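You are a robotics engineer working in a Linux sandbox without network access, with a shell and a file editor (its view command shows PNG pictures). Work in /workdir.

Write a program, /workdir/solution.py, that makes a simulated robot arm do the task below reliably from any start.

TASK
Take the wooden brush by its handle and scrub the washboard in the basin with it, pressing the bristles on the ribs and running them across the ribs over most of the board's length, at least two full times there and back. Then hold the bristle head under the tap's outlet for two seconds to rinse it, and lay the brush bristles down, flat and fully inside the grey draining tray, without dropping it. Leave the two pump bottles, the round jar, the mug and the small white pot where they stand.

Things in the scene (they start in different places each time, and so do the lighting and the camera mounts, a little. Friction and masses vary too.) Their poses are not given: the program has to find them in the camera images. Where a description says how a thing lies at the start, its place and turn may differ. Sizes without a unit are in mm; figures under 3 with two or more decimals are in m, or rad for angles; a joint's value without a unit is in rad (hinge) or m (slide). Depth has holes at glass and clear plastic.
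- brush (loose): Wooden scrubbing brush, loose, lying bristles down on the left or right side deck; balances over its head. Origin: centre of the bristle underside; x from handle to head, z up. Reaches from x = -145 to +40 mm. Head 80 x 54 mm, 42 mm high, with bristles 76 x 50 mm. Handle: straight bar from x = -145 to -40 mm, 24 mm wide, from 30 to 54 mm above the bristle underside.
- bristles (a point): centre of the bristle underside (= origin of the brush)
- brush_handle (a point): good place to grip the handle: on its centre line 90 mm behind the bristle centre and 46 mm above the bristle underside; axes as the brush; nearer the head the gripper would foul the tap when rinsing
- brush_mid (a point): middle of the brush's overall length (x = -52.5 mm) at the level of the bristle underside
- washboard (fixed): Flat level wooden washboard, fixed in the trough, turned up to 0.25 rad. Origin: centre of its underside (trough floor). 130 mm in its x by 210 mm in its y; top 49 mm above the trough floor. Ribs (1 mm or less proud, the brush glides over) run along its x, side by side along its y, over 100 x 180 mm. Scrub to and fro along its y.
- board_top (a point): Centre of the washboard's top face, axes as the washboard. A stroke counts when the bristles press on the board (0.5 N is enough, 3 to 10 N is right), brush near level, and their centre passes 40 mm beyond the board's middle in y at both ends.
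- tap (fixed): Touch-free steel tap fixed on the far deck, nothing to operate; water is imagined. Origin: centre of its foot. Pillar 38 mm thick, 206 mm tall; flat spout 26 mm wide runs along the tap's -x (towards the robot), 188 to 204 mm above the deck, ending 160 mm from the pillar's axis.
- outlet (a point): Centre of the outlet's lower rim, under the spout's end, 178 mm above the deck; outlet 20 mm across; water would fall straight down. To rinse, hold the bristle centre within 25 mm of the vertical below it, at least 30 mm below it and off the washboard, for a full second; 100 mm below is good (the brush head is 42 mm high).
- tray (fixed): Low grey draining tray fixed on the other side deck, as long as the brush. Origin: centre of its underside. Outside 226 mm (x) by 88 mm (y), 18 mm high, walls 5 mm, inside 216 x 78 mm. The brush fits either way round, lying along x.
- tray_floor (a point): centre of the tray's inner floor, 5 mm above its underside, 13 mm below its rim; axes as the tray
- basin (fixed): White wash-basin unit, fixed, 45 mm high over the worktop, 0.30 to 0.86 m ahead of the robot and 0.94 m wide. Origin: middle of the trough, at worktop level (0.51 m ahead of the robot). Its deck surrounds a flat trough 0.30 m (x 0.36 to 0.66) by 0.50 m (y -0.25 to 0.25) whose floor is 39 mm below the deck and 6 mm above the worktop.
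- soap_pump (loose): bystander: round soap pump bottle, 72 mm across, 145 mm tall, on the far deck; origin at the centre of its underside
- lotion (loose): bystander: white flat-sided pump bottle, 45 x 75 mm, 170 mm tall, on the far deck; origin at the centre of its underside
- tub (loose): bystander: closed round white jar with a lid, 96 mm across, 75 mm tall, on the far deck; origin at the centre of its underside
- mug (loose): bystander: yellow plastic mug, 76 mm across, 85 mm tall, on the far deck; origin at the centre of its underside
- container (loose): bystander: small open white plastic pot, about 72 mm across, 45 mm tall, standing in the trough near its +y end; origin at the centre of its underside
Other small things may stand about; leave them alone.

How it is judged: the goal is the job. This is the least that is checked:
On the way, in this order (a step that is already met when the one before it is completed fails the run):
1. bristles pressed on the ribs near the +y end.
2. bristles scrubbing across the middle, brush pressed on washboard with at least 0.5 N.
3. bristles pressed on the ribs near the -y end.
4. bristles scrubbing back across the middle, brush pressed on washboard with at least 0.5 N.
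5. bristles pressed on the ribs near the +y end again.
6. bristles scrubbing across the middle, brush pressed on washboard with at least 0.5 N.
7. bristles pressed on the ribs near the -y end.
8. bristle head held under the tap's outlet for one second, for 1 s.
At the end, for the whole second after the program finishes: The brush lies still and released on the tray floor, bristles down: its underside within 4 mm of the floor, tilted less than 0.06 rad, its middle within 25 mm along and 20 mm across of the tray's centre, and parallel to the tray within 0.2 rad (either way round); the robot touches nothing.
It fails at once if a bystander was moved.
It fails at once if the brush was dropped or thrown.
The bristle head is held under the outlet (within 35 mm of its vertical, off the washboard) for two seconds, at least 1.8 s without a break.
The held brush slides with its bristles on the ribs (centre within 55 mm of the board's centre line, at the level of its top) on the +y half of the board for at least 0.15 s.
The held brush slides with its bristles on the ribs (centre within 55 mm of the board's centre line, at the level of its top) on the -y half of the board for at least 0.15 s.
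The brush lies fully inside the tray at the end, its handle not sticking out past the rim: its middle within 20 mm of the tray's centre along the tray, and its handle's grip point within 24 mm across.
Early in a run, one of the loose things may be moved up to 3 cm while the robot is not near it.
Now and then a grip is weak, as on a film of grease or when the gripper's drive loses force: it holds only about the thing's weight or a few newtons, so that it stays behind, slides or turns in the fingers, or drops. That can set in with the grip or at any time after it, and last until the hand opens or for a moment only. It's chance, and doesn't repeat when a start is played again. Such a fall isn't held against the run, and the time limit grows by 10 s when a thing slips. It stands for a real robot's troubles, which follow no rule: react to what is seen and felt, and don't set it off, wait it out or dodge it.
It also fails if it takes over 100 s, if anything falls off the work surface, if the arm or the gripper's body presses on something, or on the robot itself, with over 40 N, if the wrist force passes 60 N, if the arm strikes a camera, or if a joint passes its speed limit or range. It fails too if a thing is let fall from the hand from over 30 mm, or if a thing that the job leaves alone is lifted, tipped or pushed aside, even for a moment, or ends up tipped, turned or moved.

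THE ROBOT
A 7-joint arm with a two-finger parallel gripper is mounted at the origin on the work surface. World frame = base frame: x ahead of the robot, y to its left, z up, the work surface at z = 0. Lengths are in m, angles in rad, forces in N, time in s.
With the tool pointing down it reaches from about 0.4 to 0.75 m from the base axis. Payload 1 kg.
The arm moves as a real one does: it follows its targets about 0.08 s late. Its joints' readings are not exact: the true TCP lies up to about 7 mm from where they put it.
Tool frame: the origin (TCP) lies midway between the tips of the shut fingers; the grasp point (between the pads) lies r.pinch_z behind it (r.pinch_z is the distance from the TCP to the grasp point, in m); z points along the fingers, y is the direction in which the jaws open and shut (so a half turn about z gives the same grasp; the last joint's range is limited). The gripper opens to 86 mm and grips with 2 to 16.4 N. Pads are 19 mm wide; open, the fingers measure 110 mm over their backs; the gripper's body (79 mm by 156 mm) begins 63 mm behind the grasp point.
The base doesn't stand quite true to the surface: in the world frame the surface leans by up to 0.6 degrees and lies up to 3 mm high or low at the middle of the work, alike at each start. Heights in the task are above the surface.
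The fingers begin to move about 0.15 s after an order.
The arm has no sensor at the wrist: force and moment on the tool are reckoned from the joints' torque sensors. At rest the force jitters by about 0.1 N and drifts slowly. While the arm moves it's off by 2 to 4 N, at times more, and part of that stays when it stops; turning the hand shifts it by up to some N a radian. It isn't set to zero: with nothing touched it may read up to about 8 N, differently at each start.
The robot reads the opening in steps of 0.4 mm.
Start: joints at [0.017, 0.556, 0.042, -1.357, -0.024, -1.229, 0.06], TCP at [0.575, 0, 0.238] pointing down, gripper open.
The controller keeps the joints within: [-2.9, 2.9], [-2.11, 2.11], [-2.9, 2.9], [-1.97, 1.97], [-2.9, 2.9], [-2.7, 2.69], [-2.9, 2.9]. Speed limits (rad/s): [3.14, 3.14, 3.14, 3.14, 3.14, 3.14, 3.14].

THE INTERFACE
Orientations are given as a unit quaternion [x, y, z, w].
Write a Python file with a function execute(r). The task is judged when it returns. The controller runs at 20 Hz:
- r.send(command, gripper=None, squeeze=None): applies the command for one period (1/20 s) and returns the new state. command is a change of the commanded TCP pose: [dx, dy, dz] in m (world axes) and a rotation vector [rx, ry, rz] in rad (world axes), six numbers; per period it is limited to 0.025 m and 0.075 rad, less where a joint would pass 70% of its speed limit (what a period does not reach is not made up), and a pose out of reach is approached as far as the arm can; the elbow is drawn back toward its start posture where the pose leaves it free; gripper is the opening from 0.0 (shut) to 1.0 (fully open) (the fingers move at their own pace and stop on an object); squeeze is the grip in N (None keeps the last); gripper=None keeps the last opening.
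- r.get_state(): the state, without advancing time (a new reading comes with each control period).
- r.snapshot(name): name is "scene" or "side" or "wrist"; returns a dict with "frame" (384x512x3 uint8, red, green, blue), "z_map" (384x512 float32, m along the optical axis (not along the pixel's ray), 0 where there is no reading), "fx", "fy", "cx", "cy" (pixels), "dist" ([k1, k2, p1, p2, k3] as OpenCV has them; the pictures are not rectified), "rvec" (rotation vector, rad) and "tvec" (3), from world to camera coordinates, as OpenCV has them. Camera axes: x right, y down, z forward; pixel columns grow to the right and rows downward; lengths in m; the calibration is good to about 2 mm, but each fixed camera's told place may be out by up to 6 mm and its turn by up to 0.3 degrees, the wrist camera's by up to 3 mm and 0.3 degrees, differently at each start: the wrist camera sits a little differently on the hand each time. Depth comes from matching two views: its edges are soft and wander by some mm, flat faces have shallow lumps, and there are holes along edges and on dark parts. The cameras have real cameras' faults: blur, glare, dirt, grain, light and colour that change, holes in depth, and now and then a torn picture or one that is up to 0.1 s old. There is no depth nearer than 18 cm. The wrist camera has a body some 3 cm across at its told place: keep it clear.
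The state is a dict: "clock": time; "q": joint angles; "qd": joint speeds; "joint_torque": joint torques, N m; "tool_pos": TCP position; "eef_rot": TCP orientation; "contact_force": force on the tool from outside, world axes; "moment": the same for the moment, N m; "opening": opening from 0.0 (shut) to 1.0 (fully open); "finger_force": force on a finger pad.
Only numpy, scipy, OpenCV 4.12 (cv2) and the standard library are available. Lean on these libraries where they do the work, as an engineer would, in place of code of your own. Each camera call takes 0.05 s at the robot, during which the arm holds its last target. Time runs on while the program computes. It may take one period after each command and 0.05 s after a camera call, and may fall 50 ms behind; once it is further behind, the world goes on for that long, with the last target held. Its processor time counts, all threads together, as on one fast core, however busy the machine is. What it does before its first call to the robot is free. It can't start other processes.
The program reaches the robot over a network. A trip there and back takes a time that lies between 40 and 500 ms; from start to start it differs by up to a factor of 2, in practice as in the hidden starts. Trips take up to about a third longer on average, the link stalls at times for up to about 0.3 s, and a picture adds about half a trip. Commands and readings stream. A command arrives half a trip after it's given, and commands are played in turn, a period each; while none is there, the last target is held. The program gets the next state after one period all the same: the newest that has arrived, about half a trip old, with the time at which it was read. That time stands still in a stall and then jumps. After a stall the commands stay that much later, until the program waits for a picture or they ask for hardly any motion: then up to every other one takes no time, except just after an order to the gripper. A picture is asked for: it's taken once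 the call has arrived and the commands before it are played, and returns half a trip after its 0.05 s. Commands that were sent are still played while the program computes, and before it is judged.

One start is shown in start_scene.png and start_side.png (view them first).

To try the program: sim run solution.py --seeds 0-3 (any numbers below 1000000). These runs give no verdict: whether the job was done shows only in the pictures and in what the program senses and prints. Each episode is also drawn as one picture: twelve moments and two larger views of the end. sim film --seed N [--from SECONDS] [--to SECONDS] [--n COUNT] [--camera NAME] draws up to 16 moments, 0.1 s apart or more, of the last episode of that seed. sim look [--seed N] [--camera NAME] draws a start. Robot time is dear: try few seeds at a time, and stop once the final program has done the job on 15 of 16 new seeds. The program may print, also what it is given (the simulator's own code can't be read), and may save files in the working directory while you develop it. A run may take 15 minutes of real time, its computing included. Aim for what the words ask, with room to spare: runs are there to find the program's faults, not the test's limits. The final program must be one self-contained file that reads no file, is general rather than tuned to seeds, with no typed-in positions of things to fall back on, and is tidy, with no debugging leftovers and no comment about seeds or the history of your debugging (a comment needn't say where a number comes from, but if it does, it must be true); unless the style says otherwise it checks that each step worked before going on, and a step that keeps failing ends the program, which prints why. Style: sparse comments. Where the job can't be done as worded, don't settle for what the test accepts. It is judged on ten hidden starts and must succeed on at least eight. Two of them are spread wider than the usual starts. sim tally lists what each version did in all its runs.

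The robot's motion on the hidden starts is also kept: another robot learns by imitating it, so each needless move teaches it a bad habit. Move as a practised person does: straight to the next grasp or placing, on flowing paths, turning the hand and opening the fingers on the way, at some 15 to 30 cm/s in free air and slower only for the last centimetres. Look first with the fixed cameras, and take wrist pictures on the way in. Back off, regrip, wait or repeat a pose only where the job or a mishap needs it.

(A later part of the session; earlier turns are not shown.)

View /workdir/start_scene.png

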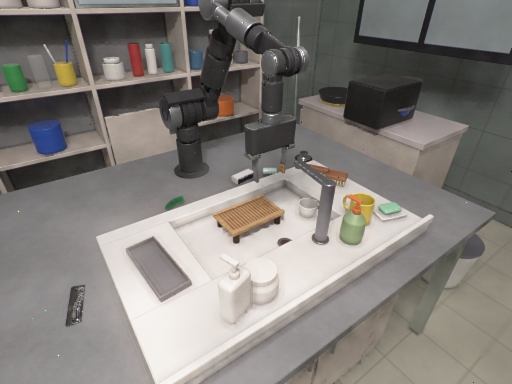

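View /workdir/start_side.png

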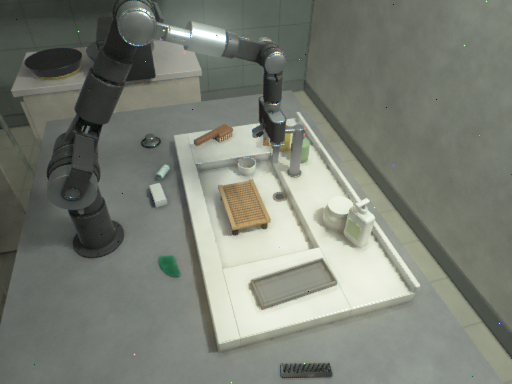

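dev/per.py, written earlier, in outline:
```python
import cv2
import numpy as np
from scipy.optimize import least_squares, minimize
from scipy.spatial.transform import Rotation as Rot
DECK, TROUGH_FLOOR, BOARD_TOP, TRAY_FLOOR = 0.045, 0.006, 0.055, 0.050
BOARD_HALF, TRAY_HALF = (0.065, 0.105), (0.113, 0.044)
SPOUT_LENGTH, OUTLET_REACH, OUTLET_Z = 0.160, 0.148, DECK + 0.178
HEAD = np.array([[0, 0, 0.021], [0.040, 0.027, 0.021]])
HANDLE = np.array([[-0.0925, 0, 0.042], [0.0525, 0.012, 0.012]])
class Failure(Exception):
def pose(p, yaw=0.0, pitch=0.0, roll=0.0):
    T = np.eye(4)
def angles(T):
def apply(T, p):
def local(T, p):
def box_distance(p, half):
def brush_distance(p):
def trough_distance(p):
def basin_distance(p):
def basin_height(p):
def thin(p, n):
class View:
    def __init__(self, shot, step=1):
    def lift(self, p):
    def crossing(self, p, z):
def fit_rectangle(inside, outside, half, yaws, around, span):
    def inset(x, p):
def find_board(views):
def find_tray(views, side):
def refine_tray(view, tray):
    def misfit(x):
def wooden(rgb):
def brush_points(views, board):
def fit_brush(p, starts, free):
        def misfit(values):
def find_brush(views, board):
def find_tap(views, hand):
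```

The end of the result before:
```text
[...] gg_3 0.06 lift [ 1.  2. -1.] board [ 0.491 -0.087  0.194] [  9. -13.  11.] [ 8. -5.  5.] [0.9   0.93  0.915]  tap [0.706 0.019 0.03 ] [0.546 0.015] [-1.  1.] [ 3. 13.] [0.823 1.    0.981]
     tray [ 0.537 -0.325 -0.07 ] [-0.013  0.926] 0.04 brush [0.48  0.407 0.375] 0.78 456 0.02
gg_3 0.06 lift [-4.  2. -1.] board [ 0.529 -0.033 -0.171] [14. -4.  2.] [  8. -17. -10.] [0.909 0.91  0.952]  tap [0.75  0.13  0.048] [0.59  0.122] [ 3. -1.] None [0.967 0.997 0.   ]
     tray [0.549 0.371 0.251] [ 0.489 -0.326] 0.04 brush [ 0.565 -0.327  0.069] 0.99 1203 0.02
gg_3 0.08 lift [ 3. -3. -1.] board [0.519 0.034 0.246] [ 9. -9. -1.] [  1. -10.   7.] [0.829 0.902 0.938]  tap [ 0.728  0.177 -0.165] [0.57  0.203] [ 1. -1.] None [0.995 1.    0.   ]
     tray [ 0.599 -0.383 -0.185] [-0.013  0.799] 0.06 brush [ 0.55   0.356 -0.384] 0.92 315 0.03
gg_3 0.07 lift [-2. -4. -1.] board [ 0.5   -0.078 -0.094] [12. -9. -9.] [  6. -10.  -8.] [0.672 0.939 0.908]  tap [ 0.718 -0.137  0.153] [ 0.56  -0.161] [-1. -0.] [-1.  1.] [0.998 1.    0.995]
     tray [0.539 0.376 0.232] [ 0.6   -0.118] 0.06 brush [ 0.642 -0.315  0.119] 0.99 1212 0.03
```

```bash
cd /workdir; cat > dev/exp_tail.py <<'E'

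import pickle,glob
from scipy.interpolate import BSpline
DOWN=pose((0,0,0),0,0,np.pi)
class Arm:
    def __init__(s,r):
        s.r=r;s.cmd=pose((.575,0,.238))@DOWN;s.L=[];s.st=r.get_state()
    def step(s,T,g=None,sq=None):
        d=np.r_[T[:3,3]-s.cmd[:3,3],Rot.from_matrix(T[:3,:3]@s.cmd[:3,:3].T).as_rotvec()]
        s.st=s.r.send(d,gripper=g,squeeze=sq);s.cmd=T;s.L.append((s.st,T,s.tag))
    tag=''
    def hold(s,t,g=None,sq=None):
        for _ in range(int(t*20)):s.step(s.cmd,g,sq)
    def go(s,T,t,via=(),lin=False,g=None):
        n=int(t*20);u=np.linspace(0,1,n+1)[1:]
        if not lin:u=u**3*(10-15*u+6*u*u)
        c=np.array([s.cmd[:3,3],*via,T[:3,3]]);k=len(c)-1
        P=BSpline(np.r_[[0]*(k+1),[1]*(k+1)],c,k)(u);R0=s.cmd[:3,:3];w=Rot.from_matrix(T[:3,:3]@R0.T).as_rotvec()
        for p,a in zip(P,u):
            X=np.eye(4);X[:3,3]=p;X[:3,:3]=Rot.from_rotvec(w*a).as_matrix()@R0;s.step(X,g)
def up(T,d):
    T=T.copy();T[2,3]+=d;return T
def execute(r):
    A=Arm(r);S={}
    def snap(n,c='wrist'):
        x=r.snapshot(c);S[n]=(x,r.get_state());return x
    V=[View(snap(n,n)) for n in('scene','side')]
    board,_=find_board(V);brush,_=find_brush(V,board)
    G=pose((-.088,0,.043-r.pinch_z))@DOWN
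    A.go(up(brush@G,.10),2.2,via=[(.50,0,.30),(brush@G)[:3,3]+(0,0,.17)]);A.hold(.2)
    w=View(snap('pre'),2);b2,sc=find_brush([w],board);print(brush[:3,3],angles(brush),b2[:3,3],angles(b2),sc,w.plane)
    b2[2,3]+=w.lift(b2[:3,3])
    A.go(b2@G,1.2,g=.7);A.hold(.3);snap('open');A.tag='close';A.hold(1.2,0,16.4);snap('grip');A.tag='lift'
    A.go(up(A.cmd,.06),.7);A.hold(.3);snap('lift')
    B=board@pose((-.01,0,0))
    A.go(up(B@G,.04),2.,via=[(.42,A.cmd[1,3]/2,.17)]);A.hold(.3);snap('above');snap('above_s','scene');snap('above_d','side')
    A.go(up(B@G,.010),.7);A.hold(.5);A.tag='press'
    A.go(up(B@G,-.012),2.2,lin=True);A.hold(1);snap('pressed');snap('pressed_d','side')
    A.tag='scrub'
    for y in(.06,-.06,.06,-.06):A.go(up(B@pose((0,y,0))@G,-.012),1.1)
    A.hold(.5);A.tag='up';A.go(up(A.cmd,.052),1);A.hold(.5);snap('after');snap('after_d','side')
    pickle.dump((A.L,S,board,b2,G),open('/workdir/data/exp_%d.pkl'%(abs(S['scene'][0]['tvec'][0])*1e6),'wb'))
E
cat dev/per.py dev/exp_tail.py > dev/exp.py; sim run dev/exp.py --seeds 3,5
cat > dev/e1.py <<'E'
import sys,pickle,glob; sys.path.insert(0,'dev')
from per import *
np.set_printoptions(precision=2,suppress=True,linewidth=200)
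rows=[]
for fn in sorted(glob.glob('data/exp_*')):
    L,S,board,b2,G=pickle.load(open(fn,'rb'));print(fn)
    for i,(s,T,tag) in enumerate(L):
        if tag in('close','press','scrub','up') and i%(2 if tag=='press' else 3)==0: print(tag,round(s['clock'],2),(T[:3,3]*1000).round(1),(s['tool_pos']*1000).round(1),'F',s['contact_force'],'M',s['moment'],round(s['opening']*86,1),round(s['finger_force'],1),round(s['q'][2],2))
    ks=('grip','lift','above','pressed','after')
    rows.append(np.hstack([S[k][0]['frame'][::1,64:448,::-1] for k in ks]))
    rows.append(np.hstack([cv2.applyColorMap(np.clip((S[k][0]['z_map'][:,64:448]-.15)/.15*255,0,255).astype(np.uint8),cv2.COLORMAP_TURBO) for k in ks]))
cv2.imwrite('pics/z.png',np.vstack(rows))
E
python3 dev/e1.py
```

View /workdir/pics/z.png

```text
seed 3: ran (26.19 s, 0.05 s of it while the program computed)
  peaks (forces smoothed over 0.04 s; joint_speed as a share of its limit): {'wrist_N': 7.89, 'joint_speed': 0.4}
  printed:
    [ 0.47899545 -0.36904957  0.045     ] [-0.23924956  0.          0.        ] [ 0.50190097 -0.37887541  0.045     ] [-0.25892657  0.          0.        ] 1.0 [-0.01397874  0.01477744  0.00995799]
seed 5: ran (24.74 s)
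  peaks (forces smoothed over 0.04 s; joint_speed as a share of its limit): {'wrist_N': 7.47, 'joint_speed': 0.36}
  printed:
    [0.4209454  0.30811245 0.045     ] [0.22685512 0.         0.        ] [0.40406264 0.32732989 0.045     ] [0.23057179 0.         0.        ] 1.0 [-0.0139295  -0.00754109  0.00415684]
seed 3 drawn, picture: /workdir/pics/film_28_3.png
seed 5 drawn, picture: /workdir/pics/film_28_5.png
2 run
data/exp_304961.pkl
close 5.59 [ 416.8 -356.3   73.8] [ 416.6 -356.2   73.5] F [ 1.5   0.3  -0.73] M [ 0.03 -0.06  0.04] 60.3 0.0 -0.06
close 5.74 [ 416.8 -356.3   73.8] [ 416.6 -356.2   73.5] F [ 1.76  0.32 -0.54] M [ 0.03 -0.08  0.05] 60.3 0.0 -0.06
close 5.89 [ 416.8 -356.3   73.8] [ 416.6 -356.2   73.6] F [ 1.79  0.45 -0.76] M [ 0.05 -0.1   0.05] 60.3 0.0 -0.06
close 6.05 [ 416.8 -356.3   73.8] [ 416.6 -356.    73.2] F [ 1.67  0.76 -0.37] M [ 0.06 -0.07  0.06] 48.8 0.0 -0.05
close 6.18 [ 416.8 -356.3   73.8] [ 416.3 -355.9   72.9] F [2.02 1.41 0.  ] M [ 0.1  -0.12  0.09] 25.5 0.0 -0.05
close 6.35 [ 416.8 -356.3   73.8] [ 416.3 -355.7   73.2] F [ 2.    0.73 -1.76] M [ 0.07 -0.07  0.04] 24.0 16.3 -0.05
close 6.5 [ 416.8 -356.3   73.8] [ 416.6 -356.    74. ] F [ 1.43  0.95 -0.3 ] M [ 0.12 -0.11  0.07] 24.0 16.3 -0.05
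close 6.63 [ 416.8 -356.3   73.8] [ 416.8 -356.2   74.2] F [1.5  1.45 0.08] M [ 0.15 -0.1   0.11] 24.0 16.3 -0.05
press 13.51 [376.8 -43.1  96. ] [377.  -43.2  96.6] F [ 0.91  0.42 -2.18] M [0.04 0.1  0.03] 24.0 16.4 -0.58
press 13.6 [376.8 -43.1  95. ] [376.7 -43.2  96.6] F [ 0.7   0.67 -2.77] M [0.06 0.14 0.04] 24.0 16.4 -0.58
press 13.69 [376.8 -43.1  94. ] [376.9 -43.2  96.7] F [ 1.03  0.74 -2.13] M [0.05 0.11 0.03] 24.0 16.4 -0.58
press 13.8 [376.8 -43.1  93. ] [376.6 -43.   96.5] F [ 0.57  0.74 -2.13] M [0.07 0.11 0.06] 24.0 16.4 -0.58
press 13.9 [376.8 -43.1  92. ] [377.  -42.8  96.6] F [ 0.4   1.   -2.19] M [0.08 0.14 0.04] 24.0 16.4 -0.59
press 14.0 [376.8 -43.1  91. ] [376.9 -42.9  95.5] F [ 0.78  0.92 -1.9 ] M [0.07 0.09 0.05] 24.0 16.4 -0.59
press 14.1 [376.8 -43.1  90. ] [377.  -42.9  94.2] F [ 0.62  1.32 -2.03] M [0.11 0.11 0.06] 24.0 16.4 -0.59
press 14.19 [376.8 -43.1  89. ] [376.7 -42.9  93.1] F [ 0.58  1.18 -1.77] M [0.09 0.11 0.05] 24.0 16.4 -0.59
press 14.31 [376.8 -43.1  88. ] [376.8 -43.   91.8] F [ 0.7   0.95 -2.54] M [0.07 0.13 0.04] 24.0 16.4 -0.59
press 14.4 [376.8 -43.1  87. ] [376.7 -43.   90.8] F [ 0.81  0.12 -2.41] M [0.04 0.12 0.02] 24.0 16.4 -0.6
press 14.5 [376.8 -43.1  86. ] [376.8 -43.1  89.9] F [ 0.05  0.72 -1.16] M [0.09 0.08 0.05] 24.0 16.4 -0.6
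press 14.58 [376.8 -43.1  85. ] [377.2 -43.3  89.3] F [-0.96  0.84  0.67] M [ 0.14 -0.01  0.06] 24.0 16.4 -0.6
press 14.71 [376.8 -43.1  84. ] [377.3 -43.4  88.2] F [-1.65  1.16  1.03] M [ 0.16 -0.02  0.05] 24.0 16.4 -0.6
press 14.81 [376.8 -43.1  83. ] [377.2 -43.4  87.1] F [-1.44  0.15  1.1 ] M [ 0.08 -0.03  0.02] 24.0 16.4 -0.6
press 14.9 [376.8 -43.1  82. ] [377.1 -43.3  86. ] F [-1.74  0.19  1.16] M [ 0.08 -0.01  0.  ] 24.0 16.4 -0.61
press 15.01 [376.8 -43.1  81. ] [377.1 -43.4  85.2] F [-2.31  0.15  5.33] M [0.2  0.11 0.04] 24.0 16.4 -0.61
press 15.1 [376.8 -43.1  80. ] [376.7 -43.5  84.6] F [-2.98 -0.35  7.06] M [0.15 0.26 0.01] 24.0 16.4 -0.61
press 15.21 [376.8 -43.1  79. ] [376.7 -43.5  83.6] F [-2.63  0.01  8.04] M [0.14 0.2  0.02] 24.0 16.4 -0.61
press 15.29 [376.8 -43.1  78. ] [376.7 -43.5  82.8] F [-2.24  0.21  8.23] M [0.16 0.18 0.05] 24.0 16.4 -0.61
press 15.41 [376.8 -43.1  77. ] [376.8 -43.5  81.6] F [-1.95 -0.27  7.83] M [ 0.11  0.16 -0.  ] 24.0 16.4 -0.61
press 15.5 [376.8 -43.1  76. ] [376.8 -43.5  80.6] F [-1.6   0.04  7.08] M [0.12 0.17 0.  ] 24.0 16.4 -0.62
press 15.61 [376.8 -43.1  75. ] [376.8 -43.5  79.5] F [-1.91  0.16  7.49] M [0.1  0.15 0.01] 24.0 16.4 -0.62
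press 15.7 [376.8 -43.1  74.5] [376.9 -43.5  78.6] F [-0.52  0.05  7.38] M [0.11 0.05 0.04] 24.0 16.4 -0.62
press 15.79 [376.8 -43.1  74.5] [376.9 -43.5  77.7] F [-0.11 -0.03  7.67] M [0.08 0.01 0.02] 24.0 16.4 -0.62
press 15.9 [376.8 -43.1  74.5] [377.  -43.5  76.6] F [-1.02 -0.35  7.68] M [0.05 0.03 0.02] 24.0 16.4 -0.62
press 16.0 [376.8 -43.1  74.5] [376.9 -43.5  75.6] F [-0.32 -0.6   7.58] M [ 0.04 -0.01  0.01] 24.0 16.4 -0.62
press 16.11 [376.8 -43.1  74.5] [376.8 -43.5  75.6] F [-0.68 -0.74  6.88] M [ 0.04  0.06 -0.01] 24.0 16.4 -0.62
press 16.21 [376.8 -43.1  74.5] [376.8 -43.5  75.6] F [-0.62 -0.81  6.94] M [ 0.03  0.06 -0.01] 24.0 16.4 -0.62
press 16.3 [376.8 -43.1  74.5] [376.8 -43.5  75.5] F [-0.48 -0.72  7.19] M [ 0.02  0.05 -0.01] 24.0 16.4 -0.62
press 16.4 [376.8 -43.1  74.5] [376.8 -43.5  75.6] F [-0.77 -0.85  7.11] M [0.03 0.06 0.  ] 24.0 16.4 -0.62
press 16.51 [376.8 -43.1  74.5] [376.8 -43.5  75.6] F [-0.58 -0.82  6.9 ] M [ 0.03  0.05 -0.01] 24.0 16.4 -0.62
press 16.6 [376.8 -43.1  74.5] [376.8 -43.5  75.5] F [-0.91 -0.59  6.86] M [ 0.02  0.07 -0.01] 24.0 16.4 -0.62
scrub 17.67 [376.8 -41.8  74.5] [376.8 -43.5  75.6] F [-0.71 -0.68  7.05] M [ 0.02  0.07 -0.01] 24.0 16.4 -0.62
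scrub 17.82 [377.1 -35.3  74.5] [376.8 -43.5  75.6] F [-0.8  -0.53  6.84] M [ 0.04  0.05 -0.02] 24.0 16.4 -0.62
scrub 17.97 [377.6 -23.1  74.5] [377.1 -43.3  75.6] F [-0.31 -1.82  5.4 ] M [-0.17  0.03 -0.05] 24.0 16.4 -0.62
scrub 18.11 [378.2  -8.   74.5] [378.5 -39.2  75.5] F [ 0.78 -3.4   3.71] M [-0.38 -0.18 -0.13] 24.0 16.4 -0.63
scrub 18.27 [378.8   5.6  74.5] [379.1 -27.   75.4] F [ 1.61 -3.2   4.95] M [-0.41 -0.33 -0.13] 24.0 16.4 -0.63
scrub 18.43 [379.2  14.2  74.5] [379.1 -11.   75.3] F [ 1.41 -3.56  4.96] M [-0.47 -0.34 -0.17] 24.0 16.4 -0.64
scrub 18.57 [379.3  16.8  74.5] [378.3   2.9  74.9] F [ 1.12 -2.05  4.9 ] M [-0.35 -0.33 -0.1 ] 24.0 16.4 -0.64
scrub 18.72 [379.3  16.1  74.5] [377.1  13.1  74.4] F [ 0.51 -0.81  5.13] M [-0.27 -0.32 -0.07] 24.0 16.4 -0.64
scrub 18.86 [378.9   7.2  74.5] [376.8  16.6  74.4] F [ 0.81 -0.69  4.27] M [-0.27 -0.18 -0.05] 24.0 16.4 -0.64
scrub 19.02 [378.  -13.9  74.5] [376.9  17.   74.5] F [-0.28 -0.88  4.08] M [-0.23  0.   -0.05] 24.0 16.4 -0.64
scrub 19.18 [376.8 -43.1  74.5] [378.1  14.8  74.4] F [0.16 2.87 3.74] M [ 0.47 -0.07  0.11] 24.0 16.4 -0.64
scrub 19.31 [375.5 -72.2  74.5] [378.4  -3.3  74.4] F [0.7  1.63 2.56] M [ 0.32 -0.14  0.09] 24.0 16.4 -0.65
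scrub 19.47 [374.6 -93.3  74.5] [376.9 -33.2  74.4] F [1.11 1.73 1.07] M [ 0.33 -0.1   0.1 ] 24.0 16.4 -0.65
scrub 19.62 [ 374.3 -102.2   74.5] [374.1 -66.5  74.6] F [ 0.68 -0.06 -0.27] M [0.12 0.01 0.01] 24.0 16.4 -0.65
scrub 19.77 [ 374.2 -102.9   74.5] [373.1 -91.6  74.7] F [ 1.33 -1.04 -1.72] M [-0.04  0.07 -0.01] 24.0 16.4 -0.64
scrub 19.91 [374.4 -97.6  74.5] [ 372.7 -101.8   74.8] F [ 1.45  1.03 -1.21] M [0.06 0.03 0.07] 24.0 16.4 -0.64
scrub 20.07 [375.2 -80.5  74.5] [ 373.6 -102.8   74.7] F [ 0.36  1.58 -0.47] M [0.09 0.08 0.07] 24.0 16.4 -0.63
scrub 20.22 [376.3 -53.2  74.5] [ 374.  -101.5   74.7] F [-0.64 -0.74 -1.24] M [-0.11  0.19 -0.01] 24.0 16.4 -0.63
scrub 20.38 [377.6 -23.1  74.5] [378.5 -82.8  75. ] F [-0.02  0.34 -2.5 ] M [0.04 0.19 0.02] 24.0 16.4 -0.64
scrub 20.52 [378.6   1.4  74.5] [380.  -56.6  75.2] F [-0.  -1.1 -2.1] M [-0.08  0.18 -0.05] 24.0 16.4 -0.67
scrub 20.68 [379.2  14.4  74.5] [381.2 -25.2  74.9] F [ 0.01  0.13 -1.51] M [0.01 0.15 0.  ] 24.0 16.4 -0.68
scrub 20.82 [379.3  16.9  74.5] [380.9   0.6  74.5] F [ 0.35  0.19 -1.83] M [ 0.02  0.14 -0.01] 24.0 16.4 -0.69
scrub 20.98 [379.2  14.4  74.5] [380.   15.9  74.5] F [ 1.19  0.44 -1.02] M [-0.01  0.    0.  ] 24.0 16.4 -0.7
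scrub 21.12 [378.6   1.4  74.5] [379.4  18.   74.7] F [ 0.99  0.35 -1.33] M [0.06 0.03 0.01] 24.0 16.4 -0.7
scrub 21.27 [377.6 -23.1  74.5] [379.1  17.2  74.8] F [ 0.24  0.06 -1.75] M [-0.01  0.14 -0.01] 24.0 16.4 -0.7
scrub 21.43 [376.3 -53.2  74.5] [379.6   6.8  75. ] F [ 1.28  0.09 -2.5 ] M [0.05 0.11 0.02] 24.0 16.4 -0.71
scrub 21.57 [375.2 -80.5  74.5] [379.4 -15.3  75.1] F [ 0.47  0.07 -2.22] M [ 0.05  0.14 -0.  ] 24.0 16.4 -0.71
scrub 21.73 [374.4 -97.6  74.5] [376.5 -50.3  75.3] F [ 1.71  0.25 -0.75] M [-0.    0.01  0.03] 24.0 16.4 -0.71
scrub 21.87 [ 374.2 -102.9   74.5] [372.5 -77.5  74.7] F [0.92 1.09 0.  ] M [ 0.24 -0.03  0.08] 24.0 16.4 -0.7
scrub 22.0 [ 374.2 -103.    74.5] [371.6 -96.9  74.8] F [ 1.1   0.19 -2.01] M [0.09 0.09 0.04] 24.0 16.4 -0.69
scrub 22.18 [ 374.2 -103.    74.5] [ 372.2 -104.6   74.6] F [-0.24 -0.06  0.95] M [0.08 0.14 0.02] 24.0 16.4 -0.69
scrub 22.32 [ 374.2 -103.    74.5] [ 373.2 -104.3   74.5] F [ 0.   -0.07  2.51] M [-0.01  0.04  0.01] 24.0 16.4 -0.68
up 22.46 [ 374.2 -103.    74.6] [ 373.6 -104.1   74.4] F [-0.75 -0.01  2.65] M [-0.08  0.08 -0.01] 24.0 16.4 -0.68
up 22.62 [ 374.2 -103.    77.5] [ 374.2 -103.1   74.5] F [ 0.3  -0.72  0.62] M [-0.08  0.04 -0.03] 24.0 16.4 -0.68
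up 22.77 [ 374.2 -103.    86.7] [ 374.2 -102.4   74.6] F [ 0.85 -0.33 -0.23] M [-0.04  0.   -0.01] 24.0 16.4 -0.68
up 22.92 [ 374.2 -103.   100.5] [ 373.2 -101.2   75.4] F [ 0.8   0.38 -2.1 ] M [0.05 0.1  0.02] 24.0 16.4 -0.68
up 23.07 [ 374.2 -103.   114.3] [ 373.9 -101.2   83.3] F [ 2.21  0.75 -3.03] M [0.07 0.05 0.05] 24.0 16.4 -0.69
up 23.23 [ 374.2 -103.   123.5] [ 374.  -102.6   98.4] F [ 1.52  1.29 -2.31] M [0.09 0.1  0.06] 24.0 16.4 -0.72
up 23.38 [ 374.2 -103.   126.4] [ 374.3 -102.7  113. ] F [ 1.2  -1.18 -2.54] M [-0.06  0.12 -0.02] 24.0 16.4 -0.75
up 23.51 [ 374.2 -103.   126.5] [ 374.4 -102.7  122.4] F [ 0.49  0.43 -2.86] M [0.06 0.18 0.01] 24.0 16.4 -0.76
up 23.65 [ 374.2 -103.   126.5] [ 374.3 -102.8  126.7] F [ 1.31  0.48 -2.67] M [0.04 0.11 0.02] 24.0 16.4 -0.77
up 23.82 [ 374.2 -103.   126.5] [ 374.  -102.7  127. ] F [ 0.64  0.65 -2.37] M [0.07 0.14 0.05] 24.0 16.4 -0.77
data/exp_306404.pkl
close 5.19 [318.4 307.2  72.6] [318.6 307.4  73.3] F [ 0.33 -1.72  0.55] M [-0.47 -0.06  0.18] 60.3 0.0 -0.08
close 5.35 [318.4 307.2  72.6] [318.6 307.4  73.3] F [ 0.71 -2.    0.56] M [-0.53 -0.15  0.19] 60.3 0.0 -0.08
close 5.5 [318.4 307.2  72.6] [318.2 307.3  72.8] F [ 1.01 -2.76 -0.2 ] M [-0.92 -0.34  0.28] 58.9 0.0 -0.08
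close 5.65 [318.4 307.2  72.6] [318.2 306.9  72.8] F [ 0.68 -3.22 -0.75] M [-1.08 -0.33  0.38] 35.9 0.0 -0.08
close 5.8 [318.4 307.2  72.6] [318.2 306.8  72.8] F [ 1.06 -3.47  0.08] M [-1.14 -0.33  0.37] 24.0 16.2 -0.08
close 5.94 [318.4 307.2  72.6] [318.2 306.8  72.8] F [ 1.14 -3.09  0.04] M [-1.04 -0.34  0.36] 24.0 16.2 -0.08
close 6.1 [318.4 307.2  72.6] [318.1 306.8  72.8] F [ 1.57 -2.93  0.16] M [-1.   -0.47  0.34] 24.0 16.2 -0.08
close 6.25 [318.4 307.2  72.6] [317.9 306.7  72.8] F [ 1.79 -2.93  0.36] M [-0.99 -0.48  0.36] 24.0 16.2 -0.08
press 12.52 [376.9 -41.2  96. ] [376.7 -41.4  96.6] F [-0.46 -1.88 -3.19] M [-0.71  0.09  0.3 ] 24.0 16.4 -0.59
press 12.61 [376.9 -41.2  95. ] [377.  -41.4  96.6] F [-0.33 -1.93 -2.77] M [-0.76  0.24  0.38] 24.0 16.4 -0.59
press 12.72 [376.9 -41.2  94. ] [377.  -41.3  96.6] F [-0.56 -2.31 -2.45] M [-0.76  0.25  0.37] 24.0 16.4 -0.59
press 12.81 [376.9 -41.2  93. ] [377.4 -40.9  96.7] F [-1.31 -1.68 -1.98] M [-0.58  0.53  0.44] 24.0 16.4 -0.59
press 12.9 [376.9 -41.2  92. ] [377.7 -41.2  96.2] F [-0.61 -1.67 -2.35] M [-0.6   0.29  0.33] 24.0 16.4 -0.59
press 13.01 [376.9 -41.2  91. ] [376.9 -41.   94.5] F [-0.63 -1.88 -2.29] M [-0.58  0.31  0.34] 24.0 16.4 -0.6
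press 13.12 [376.9 -41.2  90. ] [376.9 -41.1  93.2] F [-0.57 -2.24 -3.07] M [-0.82  0.21  0.4 ] 24.0 16.4 -0.6
press 13.22 [376.9 -41.2  89. ] [376.7 -41.1  92. ] F [-0.32 -2.49 -2.87] M [-0.86  0.13  0.38] 24.0 16.4 -0.6
press 13.32 [376.9 -41.2  88. ] [376.8 -41.2  91. ] F [ 0.33 -2.41 -2.99] M [-0.92 -0.06  0.32] 24.0 16.4 -0.6
press 13.42 [376.9 -41.2  87. ] [376.7 -41.2  89.9] F [-0.28 -2.77 -3.31] M [-1.04  0.05  0.44] 24.0 16.4 -0.6
press 13.52 [376.9 -41.2  86. ] [376.8 -41.2  88.9] F [-0.44 -2.38 -3.54] M [-0.99  0.09  0.45] 24.0 16.4 -0.6
press 13.62 [376.9 -41.2  85. ] [376.9 -41.2  87.9] F [-0.13 -2.46 -3.23] M [-0.95  0.04  0.39] 24.0 16.4 -0.61
press 13.72 [376.9 -41.2  84. ] [376.9 -41.2  86.9] F [-0.49 -2.61 -3.43] M [-1.01  0.13  0.43] 24.0 16.4 -0.61
press 13.82 [376.9 -41.2  83. ] [376.9 -41.2  85.9] F [ 0.3  -2.1  -3.41] M [-0.87 -0.14  0.27] 24.0 16.4 -0.61
press 13.91 [376.9 -41.2  82. ] [376.9 -41.2  85. ] F [ 0.16 -2.46 -2.46] M [-0.85 -0.03  0.31] 24.0 16.4 -0.61
press 14.02 [376.9 -41.2  81. ] [377.3 -41.4  84.3] F [-0.21 -2.25  0.56] M [-0.57 -0.03  0.35] 24.0 16.4 -0.61
press 14.11 [376.9 -41.2  80. ] [377.4 -41.5  83.6] F [-1.12 -2.29  1.51] M [-0.58  0.04  0.41] 24.0 16.4 -0.61
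press 14.22 [376.9 -41.2  79. ] [377.3 -41.7  82.4] F [-1.21 -2.39  3.77] M [-0.49 -0.04  0.28] 24.0 16.4 -0.62
press 14.31 [376.9 -41.2  78. ] [377.2 -41.8  82. ] F [-1.43 -2.21  6.35] M [-0.47  0.01  0.26] 24.0 16.4 -0.62
press 14.42 [376.9 -41.2  77. ] [376.9 -42.1  81. ] F [-2.43 -2.33  6.73] M [-0.5   0.24  0.36] 24.0 16.4 -0.62
press 14.52 [376.9 -41.2  76. ] [377.1 -42.1  80. ] F [-2.71 -1.92  6.84] M [-0.46  0.37  0.38] 24.0 16.4 -0.62
press 14.62 [376.9 -41.2  75. ] [377.1 -42.1  79. ] F [-2.64 -1.64  6.37] M [-0.35  0.29  0.3 ] 24.0 16.4 -0.62
press 14.71 [376.9 -41.2  74.5] [377.2 -42.1  78. ] F [-2.92 -2.47  6.37] M [-0.67  0.41  0.47] 24.0 16.4 -0.62
press 14.82 [376.9 -41.2  74.5] [377.3 -42.1  76.9] F [-3.23 -2.45  7.05] M [-0.48  0.62  0.5 ] 24.0 16.4 -0.63
press 14.92 [376.9 -41.2  74.5] [377.2 -42.1  75.9] F [-3.   -2.28  7.34] M [-0.41  0.63  0.47] 24.0 16.4 -0.63
press 15.01 [376.9 -41.2  74.5] [377.2 -42.1  75.8] F [-3.43 -2.38  6.94] M [-0.46  0.83  0.54] 24.0 16.4 -0.63
press 15.11 [376.9 -41.2  74.5] [377.2 -42.1  75.7] F [-3.54 -2.4   6.85] M [-0.42  0.84  0.55] 24.0 16.4 -0.63
press 15.22 [376.9 -41.2  74.5] [377.2 -42.1  75.8] F [-3.64 -2.42  6.94] M [-0.43  0.88  0.56] 24.0 16.4 -0.63
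press 15.26 [376.9 -41.2  74.5] [377.2 -42.1  75.8] F [-3.73 -2.41  6.97] M [-0.39  0.87  0.55] 24.0 16.4 -0.63
press 15.41 [376.9 -41.2  74.5] [377.2 -42.1  75.8] F [-3.67 -2.53  6.85] M [-0.42  0.85  0.53] 24.0 16.4 -0.63
press 15.52 [376.9 -41.2  74.5] [377.2 -42.1  75.8] F [-3.86 -2.39  6.88] M [-0.41  0.86  0.54] 24.0 16.4 -0.63
press 15.62 [376.9 -41.2  74.5] [377.2 -42.1  75.7] F [-3.6  -1.98  6.63] M [-0.41  0.84  0.53] 24.0 16.4 -0.63
scrub 16.47 [376.6 -40.   74.5] [377.2 -42.1  75.8] F [-3.69 -2.4   6.82] M [-0.44  0.82  0.55] 24.0 16.4 -0.63
scrub 16.62 [375.2 -33.7  74.5] [377.2 -42.1  75.8] F [-3.89 -2.48  6.59] M [-0.46  0.86  0.53] 24.0 16.4 -0.63
scrub 16.77 [372.4 -21.8  74.5] [378.2 -40.5  75.8] F [-2.4  -5.09  4.48] M [-1.12  0.81  0.74] 24.0 16.4 -0.64
scrub 16.93 [369.1  -7.   74.5] [376.7 -31.   75.7] F [-0.1  -3.74  4.59] M [-0.82  0.08  0.33] 24.0 16.4 -0.67
scrub 17.07 [366.    6.3  74.5] [373.6 -17.6  75.7] F [-1.   -4.16  3.94] M [-1.08  0.13  0.47] 24.0 16.4 -0.71
scrub 17.23 [364.1  14.6  74.5] [370.8  -3.5  75.7] F [ 0.97 -2.81  3.68] M [-0.69 -0.64 -0.04] 24.0 16.4 -0.76
scrub 17.38 [363.5  17.2  74.5] [368.1   8.9  75.6] F [ 0.18 -3.54  5.12] M [-0.88 -0.32  0.22] 24.0 16.4 -0.79
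scrub 17.52 [363.7  16.5  74.5] [366.7  15.3  75.6] F [ 0.11 -4.07  4.57] M [-1.13 -0.44  0.26] 24.0 16.4 -0.81
scrub 17.67 [365.7   7.8  74.5] [366.4  16.4  75.6] F [ 0.02 -3.85  3.85] M [-1.09 -0.37  0.27] 24.0 16.4 -0.81
scrub 17.82 [370.4 -12.8  74.5] [366.5  16.2  75.5] F [ 0.12 -2.24  3.28] M [-0.84 -0.45  0.37] 24.0 16.4 -0.81
scrub 17.96 [376.9 -41.2  74.5] [364.8   7.4  75.1] F [-0.65  2.24  3.4 ] M [ 0.36 -0.21  0.16] 24.0 16.4 -0.81
scrub 18.12 [383.4 -69.7  74.5] [369.5 -19.4  75.1] F [-1.35  1.4   5.59] M [0.28 0.24 0.39] 24.0 16.4 -0.8
scrub 18.27 [388.1 -90.3  74.5] [376.2 -49.7  75.1] F [-0.81  0.18  5.03] M [0.09 0.11 0.34] 24.0 16.4 -0.79
scrub 18.43 [390.1 -99.   74.5] [382.1 -76.9  75.1] F [-0.23 -0.21  4.02] M [-0.05 -0.18  0.29] 24.0 16.4 -0.78
scrub 18.57 [390.3 -99.6  74.5] [385.8 -94.   75. ] F [-0.85  0.27  5.64] M [0.26 0.1  0.27] 24.0 16.4 -0.77
scrub 18.73 [389.1 -94.5  74.5] [387.8 -98.9  75. ] F [-1.69 -0.12  5.39] M [0.01 0.3  0.45] 24.0 16.4 -0.77
scrub 18.87 [385.2 -77.7  74.5] [387.8 -98.9  75. ] F [-1.58 -0.43  5.31] M [-0.09  0.28  0.45] 24.0 16.4 -0.77
scrub 19.02 [379.2 -51.2  74.5] [388.9 -95.3  75. ] F [-1.12 -4.82  6.32] M [-1.03  0.17  0.39] 24.0 16.4 -0.77
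scrub 19.18 [372.4 -21.7  74.5] [384.3 -72.5  72.7] F [-0.48 -3.1   5.49] M [-0.54  0.11  0.22] 24.0 16.4 -0.78
scrub 19.31 [367.    2.2  74.5] [378.5 -47.2  72.6] F [ 0.94 -4.79  4.99] M [-1.15 -0.42  0.3 ] 24.0 16.4 -0.79
scrub 19.47 [364.1  14.9  74.5] [371.4 -13.6  73.1] F [ 0.49 -3.4  -2.52] M [-1.33 -0.08  0.54] 24.0 16.4 -0.82
scrub 19.62 [363.5  17.2  74.5] [366.1   9.   73.2] F [ 0.55 -1.67 -1.86] M [-0.74 -0.04  0.27] 24.0 16.4 -0.84
scrub 19.77 [364.1  14.9  74.5] [363.7  18.2  73.5] F [ 0.92 -1.17 -1.34] M [-0.38 -0.02  0.12] 24.0 16.4 -0.86
scrub 19.92 [367.    2.2  74.5] [363.7  16.9  74.4] F [ 0.05 -2.56 -2.07] M [-0.76  0.17  0.34] 24.0 16.4 -0.86
scrub 20.07 [372.4 -21.7  74.5] [363.5  13.9  74.3] F [-1.35 -0.29 -2.51] M [-0.32  0.47  0.35] 24.0 16.4 -0.86
scrub 20.22 [379.2 -51.2  74.5] [364.9  -4.7  74.9] F [-1.44 -1.34 -2.79] M [-0.62  0.44  0.39] 24.0 16.4 -0.86
scrub 20.38 [385.2 -77.7  74.5] [371.7 -33.   75.8] F [-0.37 -1.1  -2.37] M [-0.57  0.17  0.28] 24.0 16.4 -0.85
scrub 20.52 [389.1 -94.5  74.5] [377.9 -61.6  75.9] F [ 0.79 -1.15 -2.92] M [-0.52 -0.14  0.07] 24.0 16.4 -0.84
scrub 20.68 [390.3 -99.6  74.5] [383.4 -87.8  75.9] F [-0.59 -2.08 -2.64] M [-0.53  0.34  0.29] 24.0 16.4 -0.83
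scrub 20.82 [390.3 -99.7  74.5] [ 386.8 -100.    75.6] F [-1.04 -2.71 -2.74] M [-0.81  0.39  0.45] 24.0 16.4 -0.83
scrub 20.98 [390.3 -99.7  74.5] [ 389.1 -100.    75.1] F [-1.19 -2.08 -1.83] M [-0.63  0.58  0.46] 24.0 16.4 -0.82
scrub 21.12 [390.3 -99.7  74.5] [389.6 -99.8  75. ] F [-0.45 -2.86 -1.81] M [-0.82  0.32  0.44] 24.0 16.4 -0.82
up 21.27 [390.3 -99.7  74.6] [390.  -99.5  75. ] F [ 0.07 -2.96 -1.33] M [-0.8   0.24  0.4 ] 24.0 16.4 -0.82
up 21.43 [390.3 -99.7  77.5] [390.2 -99.4  75. ] F [ 0.32 -2.65 -1.39] M [-0.7   0.2   0.36] 24.0 16.4 -0.82
up 21.57 [390.3 -99.7  86.7] [390.1 -99.6  75.1] F [ 0.23 -2.59 -1.74] M [-0.75  0.13  0.33] 24.0 16.4 -0.82
up 21.73 [390.3 -99.7 100.5] [388.9 -98.5  76.5] F [ 0.32 -2.27 -3.56] M [-0.8  -0.01  0.32] 24.0 16.4 -0.82
up 21.87 [390.3 -99.7 114.3] [389.1 -99.9  88.3] F [ 0.61 -2.03 -3.64] M [-0.8  -0.17  0.25] 24.0 16.4 -0.84
up 22.02 [390.3 -99.7 123.5] [389.9 -99.7 105.2] F [ 0.03 -2.72 -2.61] M [-0.98  0.05  0.43] 24.0 16.4 -0.87
up 22.18 [390.3 -99.7 126.4] [390.3 -99.6 118.6] F [-0.28 -1.17 -3.2 ] M [-0.56  0.05  0.22] 24.0 16.4 -0.89
up 22.32 [390.3 -99.7 126.5] [390.4 -99.5 125.8] F [ 0.27 -1.1  -2.35] M [-0.43  0.02  0.14] 24.0 16.4 -0.9
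up 22.47 [390.3 -99.7 126.5] [390.1 -99.7 127.1] F [ 0.23 -1.67 -2.37] M [-0.59  0.13  0.24] 24.0 16.4 -0.9
up 22.62 [390.3 -99.7 126.5] [ 389.9 -100.1  127.6] F [-0.36 -1.44 -2.52] M [-0.48  0.28  0.27] 24.0 16.4 -0.9
```

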